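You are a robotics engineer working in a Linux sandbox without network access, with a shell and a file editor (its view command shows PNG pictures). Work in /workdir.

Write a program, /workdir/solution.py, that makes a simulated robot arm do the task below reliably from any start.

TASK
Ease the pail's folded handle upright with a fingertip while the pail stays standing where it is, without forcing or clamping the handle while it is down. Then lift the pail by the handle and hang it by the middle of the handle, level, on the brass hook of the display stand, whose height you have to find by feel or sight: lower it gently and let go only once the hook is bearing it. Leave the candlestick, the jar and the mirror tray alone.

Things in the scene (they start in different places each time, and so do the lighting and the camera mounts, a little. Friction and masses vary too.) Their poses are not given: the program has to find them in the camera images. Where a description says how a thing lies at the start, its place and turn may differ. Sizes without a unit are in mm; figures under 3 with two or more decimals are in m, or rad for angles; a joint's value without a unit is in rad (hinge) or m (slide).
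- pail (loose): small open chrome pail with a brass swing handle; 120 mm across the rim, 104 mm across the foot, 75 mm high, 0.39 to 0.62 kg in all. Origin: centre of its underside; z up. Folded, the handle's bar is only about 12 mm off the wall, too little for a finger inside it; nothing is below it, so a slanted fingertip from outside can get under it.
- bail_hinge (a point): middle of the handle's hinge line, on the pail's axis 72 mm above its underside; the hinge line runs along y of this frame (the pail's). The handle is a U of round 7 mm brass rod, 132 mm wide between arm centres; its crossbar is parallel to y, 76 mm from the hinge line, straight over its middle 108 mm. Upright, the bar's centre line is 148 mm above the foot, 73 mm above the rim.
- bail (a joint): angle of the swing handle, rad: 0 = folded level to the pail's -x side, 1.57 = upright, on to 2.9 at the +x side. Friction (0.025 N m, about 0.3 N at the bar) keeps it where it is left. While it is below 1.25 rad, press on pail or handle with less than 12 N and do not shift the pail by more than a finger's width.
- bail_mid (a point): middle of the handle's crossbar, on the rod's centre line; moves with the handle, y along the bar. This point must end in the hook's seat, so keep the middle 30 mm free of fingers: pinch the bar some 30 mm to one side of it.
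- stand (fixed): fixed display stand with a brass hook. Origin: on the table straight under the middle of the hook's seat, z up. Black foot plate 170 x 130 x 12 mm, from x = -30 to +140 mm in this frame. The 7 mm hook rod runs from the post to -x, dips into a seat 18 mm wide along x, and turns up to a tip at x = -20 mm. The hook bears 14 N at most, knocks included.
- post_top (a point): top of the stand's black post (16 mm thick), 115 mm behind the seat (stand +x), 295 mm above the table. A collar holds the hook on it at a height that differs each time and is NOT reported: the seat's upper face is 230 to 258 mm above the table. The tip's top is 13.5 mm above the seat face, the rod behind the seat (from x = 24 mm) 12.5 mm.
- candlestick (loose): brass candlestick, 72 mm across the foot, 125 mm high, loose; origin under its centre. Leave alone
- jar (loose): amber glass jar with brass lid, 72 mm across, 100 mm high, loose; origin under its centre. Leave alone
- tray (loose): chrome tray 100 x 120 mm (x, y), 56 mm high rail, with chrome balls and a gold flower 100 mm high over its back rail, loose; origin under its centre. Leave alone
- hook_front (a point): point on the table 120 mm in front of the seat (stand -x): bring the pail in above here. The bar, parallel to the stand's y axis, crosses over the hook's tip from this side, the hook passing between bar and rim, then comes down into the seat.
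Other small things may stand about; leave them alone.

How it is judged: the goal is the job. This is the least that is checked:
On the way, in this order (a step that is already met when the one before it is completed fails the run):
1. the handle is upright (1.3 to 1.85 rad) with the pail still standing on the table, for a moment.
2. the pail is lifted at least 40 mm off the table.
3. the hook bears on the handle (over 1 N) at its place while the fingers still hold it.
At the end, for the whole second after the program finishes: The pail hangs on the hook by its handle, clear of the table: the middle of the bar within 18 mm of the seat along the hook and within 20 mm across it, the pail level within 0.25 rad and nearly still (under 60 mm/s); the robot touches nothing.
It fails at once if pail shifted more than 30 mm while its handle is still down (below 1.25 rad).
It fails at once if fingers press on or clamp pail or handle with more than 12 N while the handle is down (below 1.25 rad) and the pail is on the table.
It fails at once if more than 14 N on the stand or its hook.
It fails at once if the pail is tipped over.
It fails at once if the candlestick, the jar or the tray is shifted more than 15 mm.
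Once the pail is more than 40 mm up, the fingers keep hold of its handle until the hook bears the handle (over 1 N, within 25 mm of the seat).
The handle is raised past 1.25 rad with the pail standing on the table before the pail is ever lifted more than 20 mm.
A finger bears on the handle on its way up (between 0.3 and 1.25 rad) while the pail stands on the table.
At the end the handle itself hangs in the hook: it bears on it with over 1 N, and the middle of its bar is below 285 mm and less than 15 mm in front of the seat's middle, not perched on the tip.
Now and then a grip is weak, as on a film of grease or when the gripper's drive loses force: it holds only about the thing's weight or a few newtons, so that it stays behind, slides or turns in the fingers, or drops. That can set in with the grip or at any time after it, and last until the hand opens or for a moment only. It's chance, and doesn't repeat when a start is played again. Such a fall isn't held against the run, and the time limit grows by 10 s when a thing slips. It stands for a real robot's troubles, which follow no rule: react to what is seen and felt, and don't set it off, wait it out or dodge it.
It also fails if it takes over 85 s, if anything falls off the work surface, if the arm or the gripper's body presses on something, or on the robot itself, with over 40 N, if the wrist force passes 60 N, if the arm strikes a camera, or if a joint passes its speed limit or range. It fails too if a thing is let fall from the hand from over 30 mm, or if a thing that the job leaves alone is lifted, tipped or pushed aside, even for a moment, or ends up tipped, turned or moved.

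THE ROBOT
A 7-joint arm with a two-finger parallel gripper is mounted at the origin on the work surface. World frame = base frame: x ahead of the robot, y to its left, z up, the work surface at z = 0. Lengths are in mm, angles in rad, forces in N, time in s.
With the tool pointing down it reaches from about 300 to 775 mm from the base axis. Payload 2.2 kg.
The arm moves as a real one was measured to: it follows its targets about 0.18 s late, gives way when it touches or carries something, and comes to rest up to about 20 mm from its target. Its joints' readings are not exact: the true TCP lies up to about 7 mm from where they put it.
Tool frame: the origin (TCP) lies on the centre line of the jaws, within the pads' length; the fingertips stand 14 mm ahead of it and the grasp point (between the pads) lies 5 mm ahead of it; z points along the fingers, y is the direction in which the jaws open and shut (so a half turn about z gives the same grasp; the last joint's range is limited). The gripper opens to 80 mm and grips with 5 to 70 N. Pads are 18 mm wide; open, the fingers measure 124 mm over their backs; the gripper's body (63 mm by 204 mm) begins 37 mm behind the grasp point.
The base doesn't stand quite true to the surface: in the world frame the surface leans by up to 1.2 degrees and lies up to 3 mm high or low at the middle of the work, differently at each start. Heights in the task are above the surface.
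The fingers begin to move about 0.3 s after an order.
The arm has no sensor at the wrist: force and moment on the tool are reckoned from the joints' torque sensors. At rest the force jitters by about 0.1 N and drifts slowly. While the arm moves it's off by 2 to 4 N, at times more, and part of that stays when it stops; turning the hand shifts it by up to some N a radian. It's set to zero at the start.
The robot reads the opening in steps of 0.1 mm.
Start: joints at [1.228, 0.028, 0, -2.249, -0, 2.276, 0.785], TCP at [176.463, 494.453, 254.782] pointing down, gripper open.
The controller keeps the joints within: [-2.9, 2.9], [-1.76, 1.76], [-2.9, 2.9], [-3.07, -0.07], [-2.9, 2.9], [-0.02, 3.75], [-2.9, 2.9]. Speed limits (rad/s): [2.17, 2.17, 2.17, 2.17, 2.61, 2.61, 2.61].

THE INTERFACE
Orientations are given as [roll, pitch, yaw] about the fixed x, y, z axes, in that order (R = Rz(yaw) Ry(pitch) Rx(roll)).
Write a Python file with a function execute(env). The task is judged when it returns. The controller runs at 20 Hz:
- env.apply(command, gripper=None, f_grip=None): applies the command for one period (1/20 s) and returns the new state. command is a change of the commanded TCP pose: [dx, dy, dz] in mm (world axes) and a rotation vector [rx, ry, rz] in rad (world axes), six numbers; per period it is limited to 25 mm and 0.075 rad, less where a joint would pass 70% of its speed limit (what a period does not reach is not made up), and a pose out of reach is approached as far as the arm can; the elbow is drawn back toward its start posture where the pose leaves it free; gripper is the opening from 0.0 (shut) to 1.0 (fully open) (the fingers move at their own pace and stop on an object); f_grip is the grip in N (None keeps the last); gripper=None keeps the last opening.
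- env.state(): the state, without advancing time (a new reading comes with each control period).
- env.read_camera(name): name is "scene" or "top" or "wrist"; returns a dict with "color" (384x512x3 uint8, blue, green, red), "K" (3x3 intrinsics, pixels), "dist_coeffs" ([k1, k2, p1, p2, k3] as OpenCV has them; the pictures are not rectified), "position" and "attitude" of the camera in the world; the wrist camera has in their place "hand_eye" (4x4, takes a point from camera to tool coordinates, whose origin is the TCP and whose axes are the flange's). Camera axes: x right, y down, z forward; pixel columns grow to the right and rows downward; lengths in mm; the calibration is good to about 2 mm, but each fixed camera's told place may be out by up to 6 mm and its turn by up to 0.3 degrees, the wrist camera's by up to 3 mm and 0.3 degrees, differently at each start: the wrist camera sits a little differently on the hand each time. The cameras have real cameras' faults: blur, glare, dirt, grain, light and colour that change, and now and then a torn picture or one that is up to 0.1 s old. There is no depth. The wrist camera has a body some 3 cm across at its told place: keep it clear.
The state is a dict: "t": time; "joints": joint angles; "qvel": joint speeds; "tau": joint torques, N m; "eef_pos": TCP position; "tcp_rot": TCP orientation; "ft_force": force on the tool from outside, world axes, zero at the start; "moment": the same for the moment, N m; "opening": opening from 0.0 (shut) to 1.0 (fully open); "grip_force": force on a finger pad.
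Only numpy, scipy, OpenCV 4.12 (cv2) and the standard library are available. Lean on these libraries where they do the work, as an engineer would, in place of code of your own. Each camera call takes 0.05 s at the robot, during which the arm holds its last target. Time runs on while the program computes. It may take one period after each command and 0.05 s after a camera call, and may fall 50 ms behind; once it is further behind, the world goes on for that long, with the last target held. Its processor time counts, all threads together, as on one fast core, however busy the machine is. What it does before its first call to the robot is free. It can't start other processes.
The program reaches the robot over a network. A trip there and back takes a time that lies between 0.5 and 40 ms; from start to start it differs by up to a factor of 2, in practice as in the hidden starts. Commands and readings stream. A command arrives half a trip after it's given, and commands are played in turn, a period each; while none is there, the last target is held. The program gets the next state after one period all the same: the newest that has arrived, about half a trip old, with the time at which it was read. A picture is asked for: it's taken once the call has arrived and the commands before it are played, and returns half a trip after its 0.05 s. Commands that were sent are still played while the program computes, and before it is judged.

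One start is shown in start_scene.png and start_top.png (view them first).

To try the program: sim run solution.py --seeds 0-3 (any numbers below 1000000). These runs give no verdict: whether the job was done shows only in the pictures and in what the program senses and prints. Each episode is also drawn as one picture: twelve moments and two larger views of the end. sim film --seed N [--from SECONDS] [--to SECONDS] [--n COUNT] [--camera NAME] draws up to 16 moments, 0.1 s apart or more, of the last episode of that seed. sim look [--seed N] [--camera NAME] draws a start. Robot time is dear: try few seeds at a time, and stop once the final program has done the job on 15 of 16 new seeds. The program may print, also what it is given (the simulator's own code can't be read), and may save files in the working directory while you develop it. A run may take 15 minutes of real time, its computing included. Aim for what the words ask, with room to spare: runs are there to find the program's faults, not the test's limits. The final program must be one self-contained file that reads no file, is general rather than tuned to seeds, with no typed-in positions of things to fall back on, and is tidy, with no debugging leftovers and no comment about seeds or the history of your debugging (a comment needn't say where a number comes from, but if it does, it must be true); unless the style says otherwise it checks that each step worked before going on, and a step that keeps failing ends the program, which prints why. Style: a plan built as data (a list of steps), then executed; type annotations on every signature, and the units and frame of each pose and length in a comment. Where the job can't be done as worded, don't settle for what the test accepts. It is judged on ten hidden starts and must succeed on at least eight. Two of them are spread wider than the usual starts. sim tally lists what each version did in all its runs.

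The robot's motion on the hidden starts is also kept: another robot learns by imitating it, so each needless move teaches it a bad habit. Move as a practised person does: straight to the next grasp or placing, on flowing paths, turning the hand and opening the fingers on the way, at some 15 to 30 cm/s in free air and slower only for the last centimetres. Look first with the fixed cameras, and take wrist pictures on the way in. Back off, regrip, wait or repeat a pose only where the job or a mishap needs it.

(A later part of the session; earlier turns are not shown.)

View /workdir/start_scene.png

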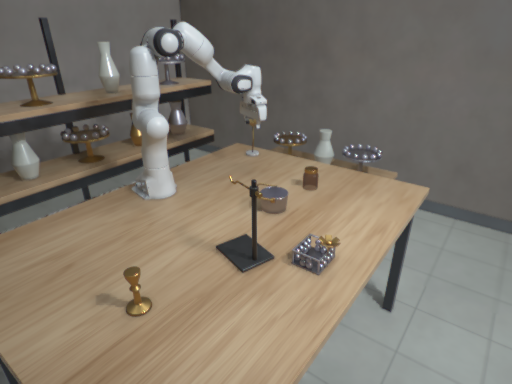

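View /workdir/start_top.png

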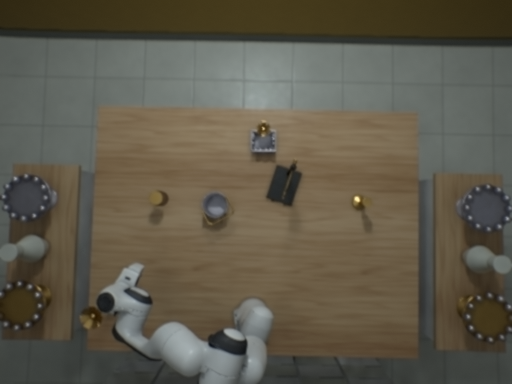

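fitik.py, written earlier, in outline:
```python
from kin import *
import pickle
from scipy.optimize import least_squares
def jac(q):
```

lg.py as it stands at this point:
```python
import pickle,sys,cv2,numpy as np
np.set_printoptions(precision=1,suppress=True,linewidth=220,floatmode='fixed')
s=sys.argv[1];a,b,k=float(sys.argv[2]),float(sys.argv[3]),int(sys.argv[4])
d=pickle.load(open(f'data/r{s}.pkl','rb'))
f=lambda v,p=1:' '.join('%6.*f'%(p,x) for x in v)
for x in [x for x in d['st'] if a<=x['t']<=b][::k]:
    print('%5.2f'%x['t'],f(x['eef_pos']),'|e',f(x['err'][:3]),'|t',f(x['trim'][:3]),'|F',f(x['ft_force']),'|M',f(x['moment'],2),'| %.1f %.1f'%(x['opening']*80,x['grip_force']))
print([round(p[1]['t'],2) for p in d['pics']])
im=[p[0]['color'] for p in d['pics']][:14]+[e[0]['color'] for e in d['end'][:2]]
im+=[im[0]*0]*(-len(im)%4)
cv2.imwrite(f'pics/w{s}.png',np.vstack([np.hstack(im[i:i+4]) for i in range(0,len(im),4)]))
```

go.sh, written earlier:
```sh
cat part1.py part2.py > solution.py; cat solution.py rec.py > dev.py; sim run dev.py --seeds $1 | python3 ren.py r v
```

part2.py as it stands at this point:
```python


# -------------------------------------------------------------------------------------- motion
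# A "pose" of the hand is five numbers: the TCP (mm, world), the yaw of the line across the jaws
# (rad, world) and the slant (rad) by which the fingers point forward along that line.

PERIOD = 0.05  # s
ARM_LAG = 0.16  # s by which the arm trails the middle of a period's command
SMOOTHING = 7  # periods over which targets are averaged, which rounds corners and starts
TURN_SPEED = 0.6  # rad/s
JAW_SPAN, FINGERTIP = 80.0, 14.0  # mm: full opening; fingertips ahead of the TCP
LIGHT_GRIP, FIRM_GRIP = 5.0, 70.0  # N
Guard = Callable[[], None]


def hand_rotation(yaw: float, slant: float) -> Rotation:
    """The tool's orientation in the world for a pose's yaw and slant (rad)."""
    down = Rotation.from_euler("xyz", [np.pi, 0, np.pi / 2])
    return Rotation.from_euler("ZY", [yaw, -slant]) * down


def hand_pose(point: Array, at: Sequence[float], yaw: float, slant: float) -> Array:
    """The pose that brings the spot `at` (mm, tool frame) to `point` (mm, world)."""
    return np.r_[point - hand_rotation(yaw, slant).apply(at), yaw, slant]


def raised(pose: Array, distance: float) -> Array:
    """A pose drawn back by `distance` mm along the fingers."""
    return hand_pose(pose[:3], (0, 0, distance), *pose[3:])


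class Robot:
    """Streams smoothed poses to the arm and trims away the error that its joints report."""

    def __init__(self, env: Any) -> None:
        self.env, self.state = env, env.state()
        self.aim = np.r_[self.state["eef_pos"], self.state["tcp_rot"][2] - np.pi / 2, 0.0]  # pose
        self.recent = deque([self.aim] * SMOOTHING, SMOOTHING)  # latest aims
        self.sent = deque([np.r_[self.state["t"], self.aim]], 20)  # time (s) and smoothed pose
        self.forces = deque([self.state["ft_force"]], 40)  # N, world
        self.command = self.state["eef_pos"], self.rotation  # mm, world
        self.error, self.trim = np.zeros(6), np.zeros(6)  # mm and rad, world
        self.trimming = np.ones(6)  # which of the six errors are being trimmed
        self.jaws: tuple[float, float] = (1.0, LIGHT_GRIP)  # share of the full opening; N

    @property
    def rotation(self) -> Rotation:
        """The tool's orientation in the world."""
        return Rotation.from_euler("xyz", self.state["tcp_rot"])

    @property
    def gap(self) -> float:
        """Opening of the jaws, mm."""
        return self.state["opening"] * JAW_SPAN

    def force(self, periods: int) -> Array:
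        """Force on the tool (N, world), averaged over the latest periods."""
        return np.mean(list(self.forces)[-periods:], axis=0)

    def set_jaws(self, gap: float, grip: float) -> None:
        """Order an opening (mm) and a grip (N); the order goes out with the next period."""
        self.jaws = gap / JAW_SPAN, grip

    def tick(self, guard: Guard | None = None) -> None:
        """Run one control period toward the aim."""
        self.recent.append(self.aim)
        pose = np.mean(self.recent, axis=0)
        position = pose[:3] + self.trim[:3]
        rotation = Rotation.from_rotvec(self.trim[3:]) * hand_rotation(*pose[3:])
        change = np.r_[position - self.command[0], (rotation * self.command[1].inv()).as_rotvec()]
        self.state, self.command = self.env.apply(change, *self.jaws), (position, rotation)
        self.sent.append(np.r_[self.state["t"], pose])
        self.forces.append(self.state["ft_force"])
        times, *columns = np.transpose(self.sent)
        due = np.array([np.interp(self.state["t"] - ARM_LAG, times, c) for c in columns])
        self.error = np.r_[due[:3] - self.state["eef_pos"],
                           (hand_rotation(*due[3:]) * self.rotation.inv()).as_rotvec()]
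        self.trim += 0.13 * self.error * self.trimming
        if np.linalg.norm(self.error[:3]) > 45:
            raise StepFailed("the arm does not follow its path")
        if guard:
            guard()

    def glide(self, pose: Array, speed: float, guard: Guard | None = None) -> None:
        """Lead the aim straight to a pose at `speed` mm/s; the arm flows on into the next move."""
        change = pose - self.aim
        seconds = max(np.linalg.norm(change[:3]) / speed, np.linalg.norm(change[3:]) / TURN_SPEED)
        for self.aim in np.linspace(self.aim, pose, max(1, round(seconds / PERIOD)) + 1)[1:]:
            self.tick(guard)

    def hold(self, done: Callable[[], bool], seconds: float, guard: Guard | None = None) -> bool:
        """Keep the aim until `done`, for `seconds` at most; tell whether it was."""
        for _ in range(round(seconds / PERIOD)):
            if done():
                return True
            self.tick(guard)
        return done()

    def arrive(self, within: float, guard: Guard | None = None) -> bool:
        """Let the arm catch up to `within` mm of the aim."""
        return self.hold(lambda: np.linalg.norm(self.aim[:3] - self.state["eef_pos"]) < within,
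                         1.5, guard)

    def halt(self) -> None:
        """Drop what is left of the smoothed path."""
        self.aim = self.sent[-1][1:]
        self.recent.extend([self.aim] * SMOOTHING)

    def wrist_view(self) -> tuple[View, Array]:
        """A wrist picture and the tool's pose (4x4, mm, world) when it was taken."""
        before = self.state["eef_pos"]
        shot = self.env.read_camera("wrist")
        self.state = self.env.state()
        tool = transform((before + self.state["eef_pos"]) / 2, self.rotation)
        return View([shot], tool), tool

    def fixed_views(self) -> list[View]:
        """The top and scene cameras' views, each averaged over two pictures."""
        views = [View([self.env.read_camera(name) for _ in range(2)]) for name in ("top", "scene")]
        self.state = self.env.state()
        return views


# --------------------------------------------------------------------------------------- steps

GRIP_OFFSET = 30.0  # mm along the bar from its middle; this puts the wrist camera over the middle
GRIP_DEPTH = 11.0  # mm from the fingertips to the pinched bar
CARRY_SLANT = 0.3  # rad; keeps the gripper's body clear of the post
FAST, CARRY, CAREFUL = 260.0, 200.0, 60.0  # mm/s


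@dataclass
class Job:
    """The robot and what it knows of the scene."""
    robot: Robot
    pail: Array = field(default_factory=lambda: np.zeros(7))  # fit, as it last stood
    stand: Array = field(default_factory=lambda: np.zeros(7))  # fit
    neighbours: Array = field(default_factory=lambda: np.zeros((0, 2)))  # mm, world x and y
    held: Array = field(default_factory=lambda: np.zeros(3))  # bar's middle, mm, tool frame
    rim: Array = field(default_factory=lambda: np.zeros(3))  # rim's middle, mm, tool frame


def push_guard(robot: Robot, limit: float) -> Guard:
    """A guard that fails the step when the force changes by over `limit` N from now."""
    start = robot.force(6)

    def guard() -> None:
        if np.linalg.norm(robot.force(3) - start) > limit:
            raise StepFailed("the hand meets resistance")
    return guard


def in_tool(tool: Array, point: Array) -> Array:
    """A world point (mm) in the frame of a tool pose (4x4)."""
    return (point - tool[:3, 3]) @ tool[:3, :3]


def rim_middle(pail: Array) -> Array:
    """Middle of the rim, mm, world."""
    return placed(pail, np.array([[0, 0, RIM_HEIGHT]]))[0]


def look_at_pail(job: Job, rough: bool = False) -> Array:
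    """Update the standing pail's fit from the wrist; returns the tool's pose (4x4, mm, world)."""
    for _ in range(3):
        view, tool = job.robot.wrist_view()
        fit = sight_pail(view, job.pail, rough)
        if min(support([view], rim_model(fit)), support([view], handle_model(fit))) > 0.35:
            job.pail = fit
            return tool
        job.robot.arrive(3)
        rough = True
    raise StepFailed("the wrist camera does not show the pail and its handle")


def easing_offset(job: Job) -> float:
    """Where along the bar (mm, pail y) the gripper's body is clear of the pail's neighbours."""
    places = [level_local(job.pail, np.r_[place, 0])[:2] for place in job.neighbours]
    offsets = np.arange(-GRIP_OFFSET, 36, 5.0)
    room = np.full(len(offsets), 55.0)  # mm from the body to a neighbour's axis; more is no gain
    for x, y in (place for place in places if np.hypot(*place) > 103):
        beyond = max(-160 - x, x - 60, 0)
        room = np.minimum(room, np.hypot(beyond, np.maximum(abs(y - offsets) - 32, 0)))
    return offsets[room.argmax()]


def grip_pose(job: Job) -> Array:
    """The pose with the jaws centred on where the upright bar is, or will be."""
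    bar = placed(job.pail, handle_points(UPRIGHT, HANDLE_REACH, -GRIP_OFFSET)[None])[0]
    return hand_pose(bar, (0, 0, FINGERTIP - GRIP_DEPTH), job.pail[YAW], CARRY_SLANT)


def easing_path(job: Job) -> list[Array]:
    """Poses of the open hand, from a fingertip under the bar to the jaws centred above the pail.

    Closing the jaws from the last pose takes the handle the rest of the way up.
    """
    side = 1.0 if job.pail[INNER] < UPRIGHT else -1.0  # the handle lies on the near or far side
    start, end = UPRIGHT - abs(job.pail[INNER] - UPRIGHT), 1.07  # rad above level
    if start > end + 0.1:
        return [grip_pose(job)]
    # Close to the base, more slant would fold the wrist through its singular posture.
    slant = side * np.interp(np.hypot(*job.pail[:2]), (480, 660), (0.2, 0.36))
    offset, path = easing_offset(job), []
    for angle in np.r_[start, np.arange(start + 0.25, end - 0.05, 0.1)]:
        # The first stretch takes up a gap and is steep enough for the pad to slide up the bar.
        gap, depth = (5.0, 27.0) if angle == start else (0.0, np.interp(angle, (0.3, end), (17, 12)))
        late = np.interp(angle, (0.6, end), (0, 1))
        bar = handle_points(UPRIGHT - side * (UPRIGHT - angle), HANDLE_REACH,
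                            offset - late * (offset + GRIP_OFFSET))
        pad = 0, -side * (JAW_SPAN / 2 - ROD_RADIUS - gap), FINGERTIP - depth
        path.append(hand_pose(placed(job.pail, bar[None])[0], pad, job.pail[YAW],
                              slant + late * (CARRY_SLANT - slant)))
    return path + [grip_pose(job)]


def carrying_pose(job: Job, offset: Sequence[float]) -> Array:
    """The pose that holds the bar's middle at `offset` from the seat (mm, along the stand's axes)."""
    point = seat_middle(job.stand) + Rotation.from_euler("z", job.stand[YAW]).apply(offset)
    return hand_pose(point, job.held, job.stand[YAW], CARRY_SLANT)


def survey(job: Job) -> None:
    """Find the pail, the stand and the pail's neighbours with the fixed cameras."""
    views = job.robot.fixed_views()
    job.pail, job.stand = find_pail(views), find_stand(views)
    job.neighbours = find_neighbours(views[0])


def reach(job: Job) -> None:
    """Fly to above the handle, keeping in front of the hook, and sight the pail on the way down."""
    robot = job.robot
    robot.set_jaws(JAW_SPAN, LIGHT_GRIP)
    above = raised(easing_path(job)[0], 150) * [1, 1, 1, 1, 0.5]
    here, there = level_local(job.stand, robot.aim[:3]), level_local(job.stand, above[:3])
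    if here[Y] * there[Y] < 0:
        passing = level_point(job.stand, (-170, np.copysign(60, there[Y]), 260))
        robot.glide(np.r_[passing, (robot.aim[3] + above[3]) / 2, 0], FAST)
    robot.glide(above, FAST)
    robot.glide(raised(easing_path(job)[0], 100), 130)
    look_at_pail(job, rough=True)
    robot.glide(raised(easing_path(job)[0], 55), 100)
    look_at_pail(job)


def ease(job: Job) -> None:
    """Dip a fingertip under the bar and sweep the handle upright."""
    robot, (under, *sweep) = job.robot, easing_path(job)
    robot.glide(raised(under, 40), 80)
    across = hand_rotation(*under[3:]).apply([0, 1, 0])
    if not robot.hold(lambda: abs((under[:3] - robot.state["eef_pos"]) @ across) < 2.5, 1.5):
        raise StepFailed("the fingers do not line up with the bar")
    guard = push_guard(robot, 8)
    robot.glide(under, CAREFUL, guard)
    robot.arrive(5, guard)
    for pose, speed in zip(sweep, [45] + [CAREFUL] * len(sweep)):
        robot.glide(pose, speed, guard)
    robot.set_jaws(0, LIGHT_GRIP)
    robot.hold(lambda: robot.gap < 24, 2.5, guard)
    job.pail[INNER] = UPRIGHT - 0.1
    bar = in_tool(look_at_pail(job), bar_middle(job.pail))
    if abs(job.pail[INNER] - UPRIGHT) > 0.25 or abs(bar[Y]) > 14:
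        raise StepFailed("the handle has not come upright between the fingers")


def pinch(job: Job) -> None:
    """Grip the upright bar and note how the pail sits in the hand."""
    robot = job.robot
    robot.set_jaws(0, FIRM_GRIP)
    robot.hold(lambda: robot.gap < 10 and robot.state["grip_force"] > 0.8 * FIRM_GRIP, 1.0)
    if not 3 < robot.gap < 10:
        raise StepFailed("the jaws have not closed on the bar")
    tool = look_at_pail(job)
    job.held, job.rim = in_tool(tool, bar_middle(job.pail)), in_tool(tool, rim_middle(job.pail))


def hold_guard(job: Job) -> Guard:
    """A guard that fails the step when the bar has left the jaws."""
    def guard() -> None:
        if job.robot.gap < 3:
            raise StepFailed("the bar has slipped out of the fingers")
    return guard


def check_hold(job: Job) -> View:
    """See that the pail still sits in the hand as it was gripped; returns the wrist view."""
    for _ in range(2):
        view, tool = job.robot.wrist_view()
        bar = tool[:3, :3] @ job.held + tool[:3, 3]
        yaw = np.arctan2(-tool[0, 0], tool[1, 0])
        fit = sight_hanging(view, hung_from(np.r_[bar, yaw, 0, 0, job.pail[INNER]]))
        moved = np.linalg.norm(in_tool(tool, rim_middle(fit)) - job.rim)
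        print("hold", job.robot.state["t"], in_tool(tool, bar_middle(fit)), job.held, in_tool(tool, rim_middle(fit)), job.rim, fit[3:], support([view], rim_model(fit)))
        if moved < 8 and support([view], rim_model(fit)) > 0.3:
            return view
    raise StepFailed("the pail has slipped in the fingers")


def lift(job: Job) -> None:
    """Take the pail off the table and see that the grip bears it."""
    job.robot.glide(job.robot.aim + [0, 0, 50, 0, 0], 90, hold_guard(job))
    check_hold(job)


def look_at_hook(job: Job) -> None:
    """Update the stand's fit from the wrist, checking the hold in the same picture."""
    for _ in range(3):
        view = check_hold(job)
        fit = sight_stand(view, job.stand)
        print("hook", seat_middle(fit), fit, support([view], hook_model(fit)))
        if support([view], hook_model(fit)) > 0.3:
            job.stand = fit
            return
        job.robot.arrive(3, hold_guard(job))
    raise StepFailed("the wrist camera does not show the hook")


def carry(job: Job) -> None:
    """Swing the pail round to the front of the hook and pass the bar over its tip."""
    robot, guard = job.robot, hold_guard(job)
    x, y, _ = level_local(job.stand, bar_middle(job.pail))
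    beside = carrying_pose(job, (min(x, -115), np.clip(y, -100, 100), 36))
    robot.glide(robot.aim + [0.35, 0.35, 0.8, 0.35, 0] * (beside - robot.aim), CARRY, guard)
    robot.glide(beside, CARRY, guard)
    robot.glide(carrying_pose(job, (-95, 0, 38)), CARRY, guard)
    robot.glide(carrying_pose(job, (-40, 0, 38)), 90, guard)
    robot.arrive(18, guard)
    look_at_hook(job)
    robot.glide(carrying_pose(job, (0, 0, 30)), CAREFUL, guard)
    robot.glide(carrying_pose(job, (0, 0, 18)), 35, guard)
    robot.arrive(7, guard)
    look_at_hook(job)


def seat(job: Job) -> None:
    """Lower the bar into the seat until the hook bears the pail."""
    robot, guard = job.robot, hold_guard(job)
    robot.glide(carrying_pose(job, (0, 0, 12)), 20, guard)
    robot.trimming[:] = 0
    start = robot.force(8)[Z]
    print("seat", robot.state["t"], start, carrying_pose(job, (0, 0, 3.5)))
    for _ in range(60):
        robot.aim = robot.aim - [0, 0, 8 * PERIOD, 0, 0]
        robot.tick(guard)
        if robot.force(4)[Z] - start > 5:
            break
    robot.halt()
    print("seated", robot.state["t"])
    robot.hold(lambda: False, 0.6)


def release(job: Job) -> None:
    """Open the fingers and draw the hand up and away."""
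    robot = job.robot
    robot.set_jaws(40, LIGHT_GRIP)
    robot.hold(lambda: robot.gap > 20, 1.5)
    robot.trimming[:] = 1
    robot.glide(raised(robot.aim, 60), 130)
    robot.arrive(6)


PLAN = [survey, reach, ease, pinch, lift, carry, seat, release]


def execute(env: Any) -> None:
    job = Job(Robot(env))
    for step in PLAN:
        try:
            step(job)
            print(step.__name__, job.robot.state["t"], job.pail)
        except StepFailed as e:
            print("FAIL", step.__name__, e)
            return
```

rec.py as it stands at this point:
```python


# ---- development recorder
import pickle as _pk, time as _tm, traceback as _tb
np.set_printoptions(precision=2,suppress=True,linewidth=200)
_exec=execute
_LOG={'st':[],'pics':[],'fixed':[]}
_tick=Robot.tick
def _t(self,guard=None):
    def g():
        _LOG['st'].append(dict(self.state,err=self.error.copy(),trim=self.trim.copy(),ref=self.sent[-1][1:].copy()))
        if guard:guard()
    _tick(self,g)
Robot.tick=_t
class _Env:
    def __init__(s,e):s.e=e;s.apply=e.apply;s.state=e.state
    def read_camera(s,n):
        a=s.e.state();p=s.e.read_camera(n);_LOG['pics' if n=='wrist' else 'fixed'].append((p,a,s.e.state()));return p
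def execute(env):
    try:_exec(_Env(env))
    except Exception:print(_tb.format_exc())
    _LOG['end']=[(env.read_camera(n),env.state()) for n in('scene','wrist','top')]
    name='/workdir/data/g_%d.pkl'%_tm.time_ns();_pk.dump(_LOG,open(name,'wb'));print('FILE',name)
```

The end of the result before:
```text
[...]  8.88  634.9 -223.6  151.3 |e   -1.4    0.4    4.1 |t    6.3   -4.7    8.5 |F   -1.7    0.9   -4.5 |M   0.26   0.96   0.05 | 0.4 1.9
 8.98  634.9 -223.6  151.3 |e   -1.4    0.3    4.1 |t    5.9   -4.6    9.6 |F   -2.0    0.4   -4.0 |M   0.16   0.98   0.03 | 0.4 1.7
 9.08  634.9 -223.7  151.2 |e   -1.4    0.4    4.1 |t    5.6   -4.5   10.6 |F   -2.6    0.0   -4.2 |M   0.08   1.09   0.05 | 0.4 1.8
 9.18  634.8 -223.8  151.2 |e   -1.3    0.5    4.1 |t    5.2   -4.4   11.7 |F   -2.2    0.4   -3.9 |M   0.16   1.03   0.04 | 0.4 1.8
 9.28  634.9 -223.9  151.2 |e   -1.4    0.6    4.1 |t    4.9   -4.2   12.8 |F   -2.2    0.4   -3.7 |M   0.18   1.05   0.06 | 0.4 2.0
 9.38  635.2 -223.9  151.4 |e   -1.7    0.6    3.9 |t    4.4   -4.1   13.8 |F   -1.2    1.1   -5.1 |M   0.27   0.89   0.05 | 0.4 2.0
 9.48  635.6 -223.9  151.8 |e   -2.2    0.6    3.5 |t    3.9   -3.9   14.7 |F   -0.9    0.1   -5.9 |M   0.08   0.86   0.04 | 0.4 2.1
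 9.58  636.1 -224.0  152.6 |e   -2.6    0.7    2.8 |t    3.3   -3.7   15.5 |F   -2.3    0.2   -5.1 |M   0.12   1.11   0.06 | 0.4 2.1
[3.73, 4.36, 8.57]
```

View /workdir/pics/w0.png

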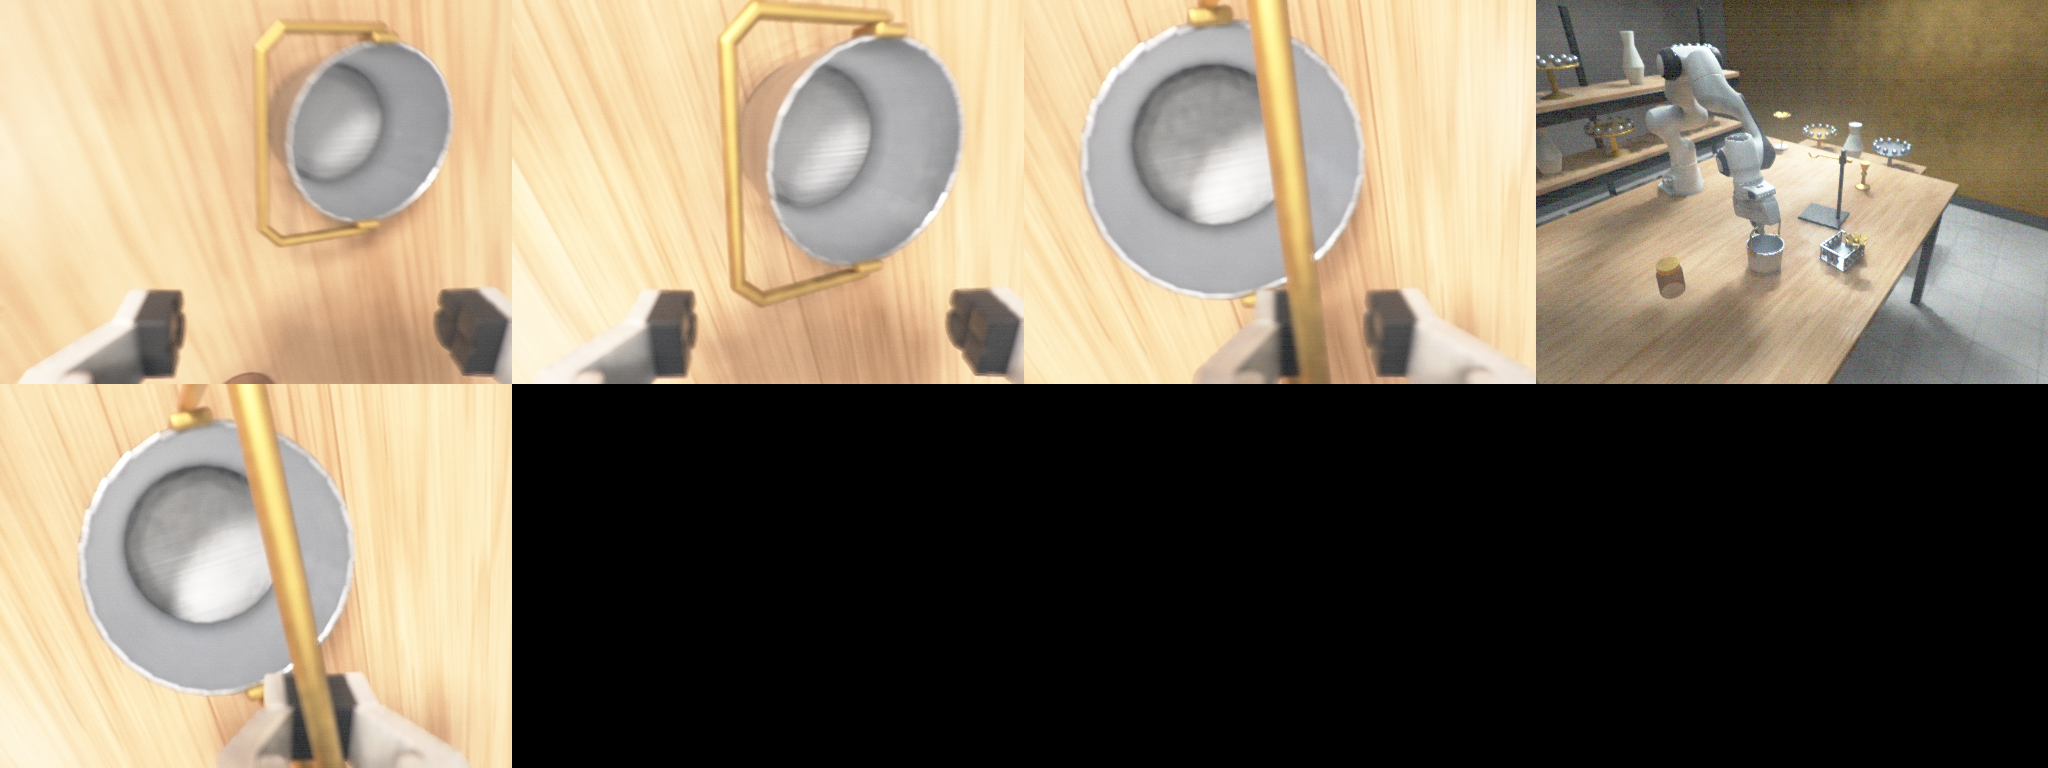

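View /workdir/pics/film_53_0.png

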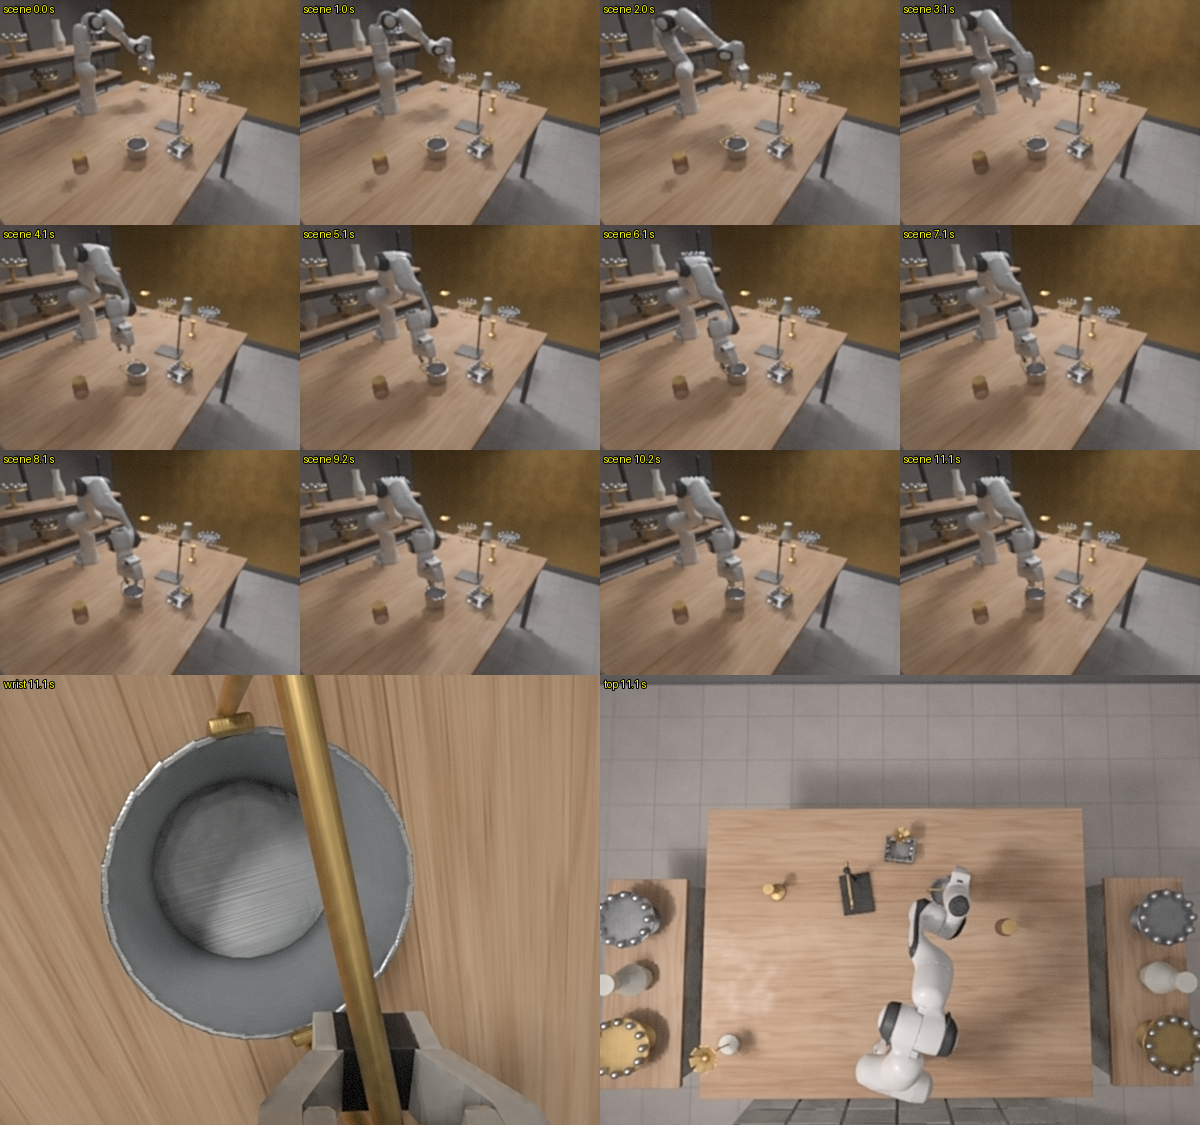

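```bash
cd /workdir; cat > idn.py <<'E'
from fitik import *
def hr(y,s): return Rot.from_euler('ZY',[y,-s])*Rot.from_euler('xyz',[np.pi,0,np.pi/2])
def load(name):
    d=pickle.load(open(f'data/{name}.pkl','rb'))
    if 'log' in d: return [(s,P,Rot.from_quat(Q)) for P,Q,s in d['log']]
    o=[];tr=np.zeros(6)
    for s in d['st']:
        o.append((s,*( (s['cmd'][0],Rot.from_quat(s['cmd'][1])) if 'cmd' in s else (s['ref'][:3]+tr[:3],Rot.from_rotvec(tr[3:])*hr(*s['ref'][3:])))));tr=s['trim']
    return o
def rows(name,tmax=99):
    A=[];B=[]
    for s,P,R in load(name):
        if s['t']>tmax:break
        q=s['joints'];J=jac(q)[1];v=s['qvel']
        e=np.r_[(P-s['eef_pos'])/1000,(R*Rot.from_euler('xyz',s['tcp_rot']).inv()).as_rotvec()]
        W=np.array([1,1,1,.25,.25,.25])*1000
        if (abs(v)>.02).sum()<5: continue
        A.append(np.hstack([J*v,J*np.tanh(v/.015),J])*W[:,None]);B.append(e*W)
    return np.vstack(A),np.hstack(B)
if __name__=='__main__':
  for n,t in(('e20',99),('r0',8),('r1',7)):
    A,B=rows(n,t);x=np.linalg.solve(A.T@A+np.diag([1e2]*7+[1e4]*14),A.T@B+np.r_[[1e2*.18]*7,[0]*14]);print(n,len(B),(A@x-B).std());print(x.reshape(3,7)*[[1],[1000],[1000]])
  for s,P,R in load('r0')[105:160:2]:
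    q=s['joints'];J=jac(q)[1];e=np.r_[(P-s['eef_pos'])/1000,(R*Rot.from_euler('xyz',s['tcp_rot']).inv()).as_rotvec()]
    print('%.2f'%s['t'],s['qvel'],(np.linalg.pinv(J)@e*1000).round(0))
E
python3 idn.py
```

```text
e20 1092 3.05908881009505
[[  0.181   0.233   0.181   0.252   0.182   0.245   0.179]
 [  4.068   6.976   0.496   6.719   4.487   2.417  20.014]
 [ 15.799 -11.04  -17.811  -3.451 -10.506   1.802   2.012]]
r0 732 3.8103628838741437
[[  0.147   0.265   0.161   0.242   0.224   0.211   0.205]
 [ 10.341   5.486  10.046  10.786   2.809  15.411  14.819]
 [  5.487  -5.347  -8.853  -3.925 -15.269  -0.766  11.349]]
r1 606 3.5904621088715496
[[ 0.127  0.247  0.141  0.222  0.212  0.212  0.185]
 [12.389  5.954 12.697 12.238  7.927 13.443 22.161]
 [ 4.4   -6.104 -7.999 -2.435 -8.639 -0.112  4.6  ]]
5.82 [-0.051  0.161  0.054  0.097 -0.084  0.063  0.11 ] [ 2. 40. -1. 39.  8. 21. 15.]
5.92 [-0.042  0.113  0.046  0.076 -0.081  0.043  0.117] [ 4. 23. -4. 30.  7. 14. 15.]
6.02 [-0.032  0.046  0.028  0.045 -0.086  0.01   0.119] [ 7.  8. -8. 22.  5.  7. 15.]
6.12 [-0.022  0.001  0.015  0.036 -0.092 -0.002  0.114] [  9.  -5. -11.  15.   3.  -1.  16.]
6.22 [-0.015  0.    -0.     0.042 -0.1   -0.     0.113] [ 12. -19. -15.   6.   0. -11.  16.]
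6.32 [-0.01  -0.029 -0.002  0.022 -0.104  0.001  0.112] [ 14. -35. -18.  -4.  -1. -23.  16.]
6.42 [-0.008 -0.077 -0.    -0.001 -0.107 -0.002  0.106] [ 16. -48. -21. -12.  -4. -37.  16.]
6.52 [-0.015 -0.115 -0.002 -0.002 -0.102 -0.102  0.093] [ 18. -57. -25. -18.  -6. -51.  17.]
6.62 [-0.026 -0.138 -0.001  0.001 -0.108 -0.173  0.084] [ 22. -62. -30. -24.  -9. -55.  20.]
6.72 [-0.03  -0.159  0.003  0.001 -0.118 -0.187  0.087] [ 27. -63. -34. -28. -12. -54.  24.]
6.82 [-0.015 -0.161 -0.004  0.002 -0.119 -0.194  0.102] [ 31. -61. -39. -29. -16. -51.  29.]
6.92 [ 0.001 -0.149 -0.009  0.    -0.124 -0.175  0.118] [ 34. -57. -43. -29. -21. -48.  32.]
7.02 [ 0.001 -0.128 -0.016 -0.001 -0.131 -0.162  0.12 ] [ 36. -51. -47. -25. -25. -47.  36.]
7.12 [-0.    -0.103 -0.025  0.001 -0.143 -0.156  0.123] [ 40. -45. -51. -18. -31. -50.  41.]
7.22 [ 0.    -0.086 -0.032 -0.    -0.153 -0.16   0.129] [ 43. -38. -54.  -6. -36. -56.  47.]
7.32 [ 0.    -0.079 -0.035 -0.001 -0.16  -0.168  0.137] [ 45. -29. -56.  12. -40. -65.  52.]
7.42 [ 0.016 -0.057 -0.049  0.053 -0.158 -0.204  0.141] [ 46. -18. -55.  32. -43. -73.  56.]
7.52 [ 0.027 -0.015 -0.05   0.137 -0.144 -0.241  0.137] [ 45.  -8. -53.  49. -44. -78.  58.]
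7.62 [ 0.027  0.001 -0.041  0.191 -0.131 -0.275  0.134] [ 42.   2. -49.  63. -44. -79.  58.]
7.72 [ 0.022 -0.    -0.026  0.216 -0.116 -0.296  0.121] [ 38.  13. -44.  70. -42. -72.  55.]
7.82 [ 0.009  0.017 -0.012  0.21  -0.096 -0.267  0.104] [ 33.  24. -38.  71. -39. -57.  51.]
7.92 [ 0.002  0.064  0.001  0.195 -0.075 -0.184  0.085] [ 29.  29. -34.  66. -35. -39.  46.]
8.02 [-0.001  0.089 -0.003  0.161 -0.064 -0.079  0.054] [ 26.  29. -31.  56. -32. -25.  41.]
8.12 [-0.002  0.091 -0.005  0.119 -0.047 -0.006  0.038] [ 24.  25. -29.  47. -28. -18.  38.]
8.22 [-0.001  0.089  0.003  0.09  -0.038 -0.001  0.033] [ 23.  19. -27.  39. -25. -16.  36.]
8.32 [-0.001  0.071  0.     0.063 -0.032  0.002  0.03 ] [ 21.  12. -25.  31. -22. -13.  33.]
8.42 [ 0.001  0.034 -0.     0.025 -0.026  0.     0.023] [ 19.   6. -23.  24. -19. -10.  30.]
8.52 [-0.001  0.016  0.001  0.    -0.019  0.     0.018] [ 17.   1. -21.  20. -17.  -7.  27.]
```

```bash
cd /workdir; python3 - <<'E'
s=open('part2.py').read()
s=s.replace('''Guard = Callable[[], None]
''','''Guard = Callable[[], None]

# The arm's links as modified Denavit-Hartenberg rows: a (mm), d (mm), alpha (rad).
LINKS = ((0, 333, 0), (0, 0, -np.pi / 2), (0, 316, np.pi / 2), (82.5, 0, np.pi / 2),
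         (-82.5, 384, -np.pi / 2), (0, 0, np.pi / 2), (88, 0, np.pi / 2))
JOINT_DRAG = np.array([8, 7, 8, 10, 5, 11, 15]) / 1e3  # rad by which friction holds a joint back


def jacobian(joints: Array, tcp: Array) -> Array:
    """The TCP's motion (mm and rad, world) per rad of each joint; `tcp` is in mm, world."""
    origin, axes, columns = np.zeros(3), np.eye(3), []
    turns = Rotation.from_euler("XZ", np.c_[np.array(LINKS)[:, 2], joints]).as_matrix()
    for (a, d, _), turn in zip(LINKS, turns):
        origin, axes = origin + a * axes[:, 0] + d * (axes @ turn)[:, 2], axes @ turn
        columns.append(np.r_[np.cross(axes[:, 2], tcp - origin), axes[:, 2]])
    return np.transpose(columns)
''')
a=s.index('    def tick(');b=s.index('    def glide')
s=s[:a]+'''    def due(self, delay: float) -> Array:
        """The smoothed pose that was sent `delay` s ago."""
        times, *columns = np.transpose(self.sent)
        return np.array([np.interp(self.state["t"] - delay, times, column) for column in columns])

    def friction_lead(self) -> Array:
        """How far (mm and rad, world) the command must lead to overcome the joints' friction."""
        early, late = self.due(ARM_LAG - 0.02), self.due(ARM_LAG - 0.12)
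        turn = hand_rotation(*late[3:]) * hand_rotation(*early[3:]).inv()
        motion = jacobian(self.state["joints"], self.state["eef_pos"])
        rates = np.linalg.pinv(motion) @ np.r_[late[:3] - early[:3], turn.as_rotvec()] / 0.1
        return motion @ (JOINT_DRAG * np.tanh(rates / 0.015))

    def tick(self, guard: Guard | None = None) -> None:
        """Run one control period toward the aim."""
        self.recent.append(self.aim)
        pose = np.mean(self.recent, axis=0)
        offset = self.trim + 1.4 * self.error * self.trimming + self.friction_lead()
        position = pose[:3] + offset[:3]
        rotation = Rotation.from_rotvec(offset[3:]) * hand_rotation(*pose[3:])
        change = np.r_[position - self.command[0], (rotation * self.command[1].inv()).as_rotvec()]
        self.state, self.command = self.env.apply(change, *self.jaws), (position, rotation)
        self.sent.append(np.r_[self.state["t"], pose])
        self.forces.append(self.state["ft_force"])
        due = self.due(ARM_LAG)
        self.error = np.r_[due[:3] - self.state["eef_pos"],
                           (hand_rotation(*due[3:]) * self.rotation.inv()).as_rotvec()]
        self.trim += 0.17 * self.error * self.trimming
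        if np.linalg.norm(self.error[:3]) > 45:
            raise StepFailed("the arm does not follow its path")
        if guard:
            guard()

'''+s[b:]
s=s.replace("ARM_LAG = 0.16","ARM_LAG = 0.19")
s=s.replace("np.arange(start + 0.25, end - 0.05, 0.1)","np.arange(start + 0.2, end - 0.05, 0.1)")
s=s.replace("gap, depth = (5.0, 27.0) if angle == start else (0.0, np.interp(angle, (0.3, end), (17, 12)))","gap, depth = (5.0, 24.0) if angle == start else (0.0, np.interp(angle + abs(slant), (0.45, 0.9), (16, 10)))")
s=s.replace("GRIP_DEPTH = 11.0","GRIP_DEPTH = 10.0")
s=s.replace('''    if abs(job.pail[INNER] - UPRIGHT) > 0.25''','''    print("bar", bar, robot.gap)
    if abs(job.pail[INNER] - UPRIGHT) > 0.25''')
open('part2.py','w').write(s)
s=open('rec.py').read()
s=s.replace("ref=self.sent","cmd=(self.command[0].copy(),self.command[1].as_quat()),ref=self.sent")
open('rec.py','w').write(s)
E
sh go.sh 0-0; python3 lg.py 0 3.5 30 2
```

View /workdir/pics/w0.png

```text
seed 0: ran (7.47 s, 0.21 s of it while the program computed)
  peaks (forces smoothed over 0.04 s; joint_speed as a share of its limit): {'wrist_N': 6.19, 'joint_speed': 0.47}
  printed:
    survey 0.2417 [ 635.76 -187.07    0.04   -0.26    0.      0.      0.08]
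    reach 4.425 [ 640.35 -198.32    2.94   -0.24   -0.01    0.      0.06]
    FAIL ease the arm does not follow its path
seed 0 drawn, picture: /workdir/pics/film_54_0.png
1 run
 3.50  514.0 -134.9  237.5 |e    2.5  -12.3  -10.6 |t    4.4    1.9   -7.4 |F   -1.6    3.5    0.8 |M   0.49   0.52   0.04 | 80.0 0.0
 3.60  525.0 -157.8  225.3 |e    1.0  -10.4   -2.7 |t    4.9   -2.2   -9.1 |F   -2.0   -0.5   -1.4 |M  -0.15   0.62   0.11 | 80.0 0.0
 3.70  534.1 -190.4  209.3 |e   -0.3    7.5    6.7 |t    4.9   -1.4   -7.5 |F   -0.1   -0.8   -1.5 |M   0.05   0.33  -0.04 | 80.0 0.0
 3.97  549.0 -195.4  183.9 |e   -2.4    1.1    6.5 |t    4.5    1.6   -4.7 |F   -1.6    1.7   -2.9 |M   0.32   0.67   0.06 | 80.0 0.0
 4.07  553.1 -184.0  182.8 |e   -5.5  -10.6    5.0 |t    2.9   -1.0   -2.9 |F   -1.7    0.8   -0.9 |M   0.20   0.78   0.03 | 80.0 0.0
 4.17  557.4 -175.9  181.4 |e   -8.5  -19.2    3.0 |t    0.2   -7.1   -1.7 |F   -0.9    4.4   -1.1 |M   0.67   0.68   0.15 | 80.0 0.0
 4.27  555.7 -185.0  177.6 |e   -2.3  -12.2   -3.7 |t   -1.3  -12.2   -2.4 |F   -1.5    2.5   -2.3 |M   0.37   0.73   0.13 | 80.0 0.0
 4.37  550.5 -207.5  172.0 |e    7.5    7.6   -7.5 |t    0.4  -11.3   -4.7 |F   -3.3   -1.4   -1.0 |M  -0.06   0.98  -0.03 | 80.0 0.0
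 4.53  554.7 -219.3  156.4 |e   10.8   13.8   -5.5 |t    4.3   -6.1   -6.8 |F   -2.1   -2.3    0.6 |M  -0.16   0.82  -0.10 | 80.0 0.0
 4.62  567.7 -205.6  144.8 |e    0.7   -2.0    0.8 |t    5.7   -5.2   -7.2 |F   -1.6   -1.6   -0.8 |M  -0.08   0.78  -0.04 | 80.0 0.0
 4.72  583.2 -186.1  133.6 |e  -11.6  -23.7    5.4 |t    2.6  -11.5   -5.6 |F   -1.2    3.8   -2.3 |M   0.51   0.92   0.20 | 80.0 0.0
 4.83  586.9 -187.9  125.1 |e  -11.9  -23.8    5.6 |t   -1.8  -20.3   -3.6 |F    1.2    4.9   -2.1 |M   0.62   0.51   0.22 | 80.0 0.0
 4.92  577.3 -215.9  122.0 |e    0.2    3.1    0.9 |t   -2.9  -21.9   -2.8 |F   -0.7    3.1   -2.7 |M   0.62   0.73   0.08 | 80.0 0.0
 5.03  566.7 -244.7  122.3 |e   12.9   31.4   -6.2 |t    0.5  -13.3   -4.3 |F   -3.0   -3.9    0.7 |M  -0.27   0.90  -0.17 | 80.0 0.0
 5.12  567.9 -243.7  119.2 |e   13.7   29.8   -9.4 |t    5.5   -2.2   -7.4 |F   -2.9   -5.1   -0.5 |M  -0.44   0.81  -0.24 | 80.0 0.0
 5.22  583.5 -210.0  109.9 |e    0.2   -4.4   -5.9 |t    6.9   -0.3   -9.8 |F   -0.7    0.5    0.1 |M   0.19   0.66   0.06 | 80.0 0.0
 5.33  599.5 -177.4   97.4 |e  -13.6  -37.5    0.9 |t    3.2  -10.7  -10.1 |F   -1.2    6.6   -3.0 |M   0.80   1.00   0.35 | 80.0 0.0
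 5.42  601.7 -179.8   85.3 |e  -13.7  -35.6    7.2 |t   -1.7  -23.8   -8.2 |F    0.7    4.1   -1.6 |M   0.40   0.58   0.22 | 80.0 0.0
 5.53  590.7 -215.2   78.4 |e   -0.9   -0.6    9.0 |t   -3.3  -27.5   -5.1 |F   -0.7    0.7   -1.7 |M   0.21   0.71  -0.01 | 80.0 0.0
 5.62  580.0 -251.0   79.8 |e   11.2   34.9    4.0 |t   -0.4  -18.2   -3.3 |F   -1.6   -3.5   -3.9 |M  -0.19   0.73  -0.22 | 80.0 0.0
 5.72  581.3 -254.9   83.9 |e   10.5   38.6   -2.0 |t    3.6   -4.5   -3.4 |F   -1.3   -5.5    0.8 |M  -0.42   0.61  -0.24 | 80.0 0.0
 5.83  595.8 -222.9   87.3 |e   -3.7    6.5   -4.6 |t    3.7    1.0   -4.9 |F   -1.3   -2.1   -1.1 |M  -0.19   0.78   0.00 | 80.0 0.3
 5.92  608.9 -182.6   87.1 |e  -16.5  -33.8   -2.1 |t   -1.0   -7.3   -5.9 |F    1.0    4.8   -1.6 |M   0.57   0.57   0.26 | 80.0 0.0
[3.75, 4.37]
```

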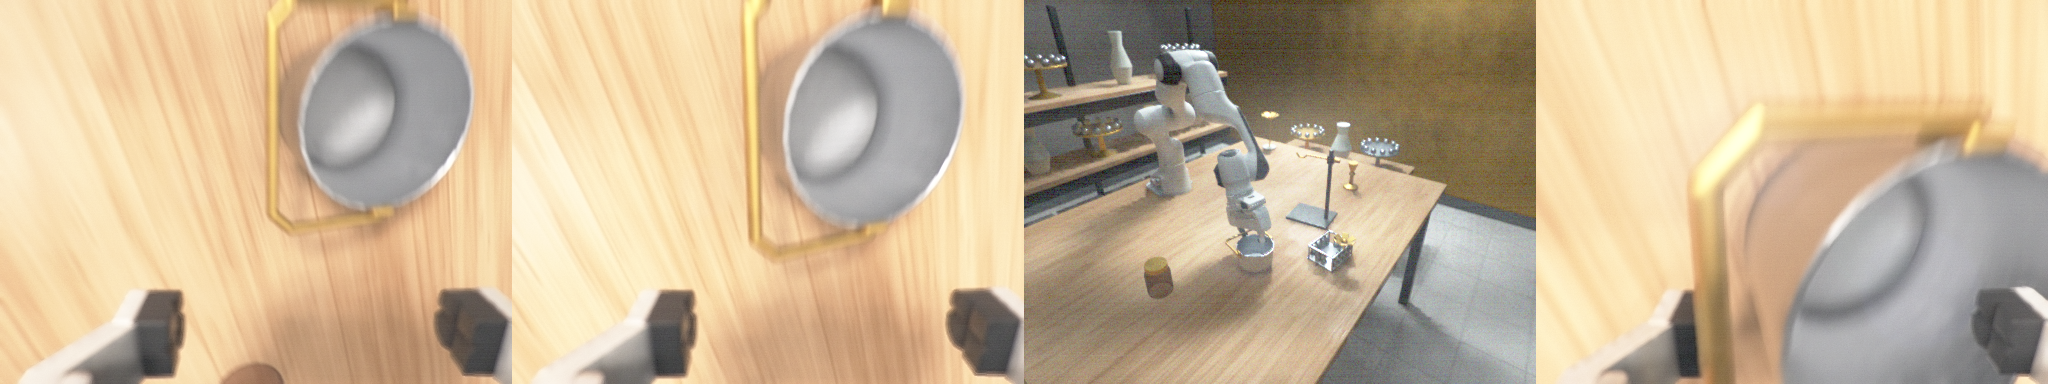

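```bash
cd /workdir; cp data/r0.pkl data/osc0.pkl; cat > idn2.py <<'E'
from idn import *
def rows(name,dl,tmax=99):
    L_=[l for l in load(name) if l[0]['t']<tmax];t=np.array([l[0]['t'] for l in L_]);V=np.array([l[0]['qvel'] for l in L_]);Ac=np.gradient(V,t,axis=0)
    P=np.array([l[1] for l in L_]);from scipy.spatial.transform import Slerp
    sl=Slerp(t,Rot.concatenate([l[2] for l in L_]));A=[];B=[]
    for i in range(4,len(t)-2):
        s=L_[i][0];v=V[i]
        if (abs(v)>.02).sum()<5 or t[i+1]-t[i-3]>.22: continue
        J=jac(s['joints'])[1];p=np.array([np.interp(t[i]-dl,t,P[:,k]) for k in range(3)])
        e=np.r_[(p-s['eef_pos'])/1000,(sl(t[i]-dl)*Rot.from_euler('xyz',s['tcp_rot']).inv()).as_rotvec()];W=np.array([1,1,1,.25,.25,.25])*1000
        A.append(np.hstack([J*v,J*Ac[i],J*np.tanh(v/.015),J])*W[:,None]);B.append(e*W)
    return np.vstack(A),np.hstack(B)
for n,tm in(('osc0',99),('r1',7),('e20',99)):
  for dl in (0,.03,.06,.09):
    A,B=rows(n,dl,tm);x=np.linalg.solve(A.T@A+np.diag([1e2]*7+[1e3]*7+[1e4]*14),A.T@B+np.r_[[1e2*.15]*7,[0]*21]);print(n,dl,len(B),(A@x-B).std())
    if dl==.03:print(x.reshape(4,7)*[[1],[1000],[1000],[1000]])
E
python3 idn2.py; python3 lg.py 0 0 3.5 2
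```

```text
osc0 0 522 7.032793214111393
osc0 0.03 522 5.545389737708228
[[  0.101   0.185   0.095   0.178   0.141   0.209   0.135]
 [ 17.317  19.359  13.488  17.082   9.312  13.275  12.432]
 [ -2.289   9.187   7.188  10.809   0.299   5.493   7.441]
 [-84.898  -4.425  57.346  -9.681   7.347   9.413 -30.838]]
osc0 0.06 522 4.77816524413567
osc0 0.09 522 4.668836792864074
r1 0 546 2.6445484028564734
r1 0.03 546 2.412709139545652
[[  0.123   0.231   0.132   0.211   0.182   0.199   0.161]
 [ 12.336  12.447   6.78    6.727   5.352  -0.551  10.922]
 [  4.393   6.186   5.999  11.332   1.352  13.434  16.578]
 [  6.065  -7.85  -10.579  -3.879  -9.702  -2.807   4.614]]
r1 0.06 546 2.239296851179672
r1 0.09 546 2.1244052595372076
e20 0 1068 2.8044474925999885
e20 0.03 1068 2.694564437072332
[[  0.16    0.202   0.157   0.223   0.157   0.226   0.15 ]
 [  8.746  17.628  11.324  15.42    4.328  12.567   6.165]
 [  5.362   7.855  -1.211   7.663   3.751   1.783  19.451]
 [ 15.801 -11.231 -15.383  -3.982  -8.531   1.949   0.589]]
e20 0.06 1068 2.607402582775854
e20 0.09 1068 2.545030187862428
 0.40  176.3  494.1  251.0 |e    0.5   -0.9    0.0 |t    0.1   -0.1    0.0 |F   -0.0   -0.4    0.2 |M  -0.07   0.02   0.02 | 80.0 0.0
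 0.50  176.3  494.1  251.0 |e    0.7   -1.3    0.0 |t    0.3   -0.5    0.0 |F   -0.1   -0.5    0.1 |M  -0.09   0.02   0.02 | 80.0 0.0
 0.60  177.8  493.4  250.1 |e   -0.2   -1.6    1.0 |t    0.4   -1.1    0.2 |F   -0.6    0.5   -1.0 |M   0.00   0.00   0.01 | 80.0 0.0
 0.70  184.9  487.7  247.5 |e   -2.2   -4.7    3.8 |t   -0.1   -2.4    1.3 |F   -2.2    1.8   -1.6 |M   0.19   0.24   0.01 | 80.0 0.0
 0.80  197.9  473.7  246.0 |e   -6.4   -5.9    5.6 |t   -1.9   -4.3    3.1 |F   -0.7    2.1   -1.6 |M   0.24   0.04  -0.03 | 80.0 0.0
 0.90  212.9  452.3  248.3 |e   -8.9   -5.8    3.8 |t   -4.8   -6.3    4.6 |F    0.6    2.2   -1.9 |M   0.28  -0.12  -0.07 | 80.0 0.0
 1.00  225.0  426.9  253.7 |e   -7.9   -3.0   -1.1 |t   -7.7   -7.6    4.7 |F   -0.8    1.0   -1.2 |M   0.11   0.15   0.01 | 80.0 0.0
 1.10  233.0  400.1  258.6 |e   -2.7    1.1   -5.5 |t   -9.1   -7.6    3.1 |F   -0.3    0.8   -0.5 |M   0.10   0.01  -0.03 | 80.0 0.0
 1.20  239.6  374.2  258.9 |e    3.8    4.4   -5.4 |t   -8.4   -6.3    1.1 |F   -0.3    0.5   -0.6 |M   0.06  -0.04  -0.06 | 80.0 0.0
 1.30  250.3  351.6  254.6 |e    6.2    4.4   -0.6 |t   -6.3   -4.8    0.5 |F   -2.9    0.6    0.2 |M   0.12   0.41   0.00 | 80.0 0.0
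 1.40  267.3  331.1  249.1 |e    2.5    2.2    5.4 |t   -5.1   -3.8    1.8 |F   -1.4    2.9   -1.8 |M   0.43   0.16  -0.08 | 80.0 0.0
 1.50  287.8  310.8  247.4 |e   -4.9   -0.1    7.7 |t   -6.1   -3.7    4.4 |F   -0.6    3.0   -1.7 |M   0.45   0.09  -0.09 | 80.0 0.0
 1.60  305.8  289.5  251.0 |e   -9.8   -1.5    4.5 |t   -9.1   -4.1    6.3 |F    1.2    2.6   -2.7 |M   0.33  -0.21  -0.09 | 80.0 0.0
 1.70  315.3  265.7  257.6 |e   -6.1   -0.3   -1.6 |t  -11.7   -4.3    6.3 |F   -1.3    0.1   -0.3 |M  -0.02   0.26   0.07 | 80.0 0.0
 1.80  318.4  239.9  262.6 |e    3.9    2.9   -6.0 |t  -11.3   -3.6    4.5 |F   -0.8   -1.1   -0.2 |M  -0.26   0.09   0.05 | 80.0 0.0
 1.90  324.1  214.9  262.4 |e   11.4    5.2   -5.4 |t   -7.9   -2.0    2.5 |F   -1.8   -1.2   -0.0 |M  -0.23   0.19   0.06 | 80.0 0.0
 2.00  336.8  192.0  258.7 |e   11.8    5.4   -1.2 |t   -3.8   -0.1    1.7 |F   -2.9    1.3   -2.4 |M   0.13   0.36   0.01 | 80.0 0.0
 2.10  354.6  171.8  255.6 |e    7.2    3.0    2.4 |t   -0.8    1.1    2.3 |F   -2.6   -0.2   -2.7 |M  -0.10   0.35   0.05 | 80.0 0.0
 2.20  376.0  153.7  258.5 |e   -1.0   -1.5    0.0 |t   -0.4    1.0    2.7 |F   -2.5    2.8   -1.4 |M   0.40   0.42  -0.03 | 80.0 0.0
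 2.30  394.5  133.6  262.9 |e   -6.4   -4.1   -3.9 |t   -2.3   -0.3    1.6 |F   -0.6    2.8   -0.2 |M   0.35   0.13  -0.02 | 80.0 0.0
 2.40  404.0  108.4  262.3 |e   -2.8   -1.5   -2.8 |t   -3.8   -1.1    0.5 |F   -0.5    2.1   -1.1 |M   0.20   0.08  -0.03 | 80.0 0.0
 2.50  409.7   80.6  258.5 |e    3.9    3.5    0.5 |t   -3.0   -0.3    0.4 |F   -0.7    0.5   -2.5 |M   0.00   0.06  -0.03 | 80.0 0.0
 2.60  418.4   55.0  256.6 |e    6.7    6.2    0.8 |t   -0.8    1.6    0.7 |F   -1.7   -0.6   -2.6 |M  -0.13   0.22   0.02 | 80.0 0.0
 2.70  432.3   34.7  257.8 |e    3.5    3.4   -3.1 |t    0.8    3.2    0.0 |F   -1.7   -0.5   -2.1 |M  -0.12   0.27   0.04 | 80.0 0.0
 2.80  446.6   17.7  258.1 |e   -0.7   -2.8   -6.8 |t    0.8    2.8   -2.1 |F   -0.8   -0.5   -0.2 |M  -0.15   0.20   0.06 | 80.0 0.0
 2.90  457.3   -1.8  252.8 |e   -1.3   -6.5   -5.1 |t    0.3    0.7   -4.1 |F   -0.0    1.9    0.0 |M   0.23   0.12  -0.01 | 80.0 0.0
 3.00  465.5  -27.8  242.8 |e    0.6   -3.6    1.5 |t    0.4   -0.8   -4.2 |F   -0.2    1.3   -1.9 |M   0.12   0.12   0.00 | 80.0 0.0
 3.10  473.8  -57.7  233.9 |e    2.4    3.1    6.9 |t    1.0   -0.4   -2.2 |F   -0.8    0.3   -1.7 |M   0.06   0.29   0.01 | 80.0 0.0
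 3.20  483.6  -86.6  232.2 |e    2.6    8.9    5.1 |t    1.9    2.2   -0.1 |F   -2.3   -0.5   -2.3 |M   0.03   0.53   0.02 | 80.0 0.0
 3.30  494.0 -108.4  237.1 |e    2.3    7.5   -3.2 |t    2.7    5.1   -0.4 |F   -2.4   -0.2   -2.9 |M  -0.02   0.54   0.02 | 80.0 0.0
 3.40  503.9 -122.1  241.2 |e    2.5   -2.0  -10.8 |t    3.6    5.3   -3.6 |F   -3.3    1.7    0.6 |M   0.25   0.76   0.03 | 80.0 0.0
 3.50  514.0 -134.9  237.5 |e    2.5  -12.3  -10.6 |t    4.4    1.9   -7.4 |F   -1.6    3.5    0.8 |M   0.49   0.52   0.04 | 80.0 0.0
[3.75, 4.37]
```

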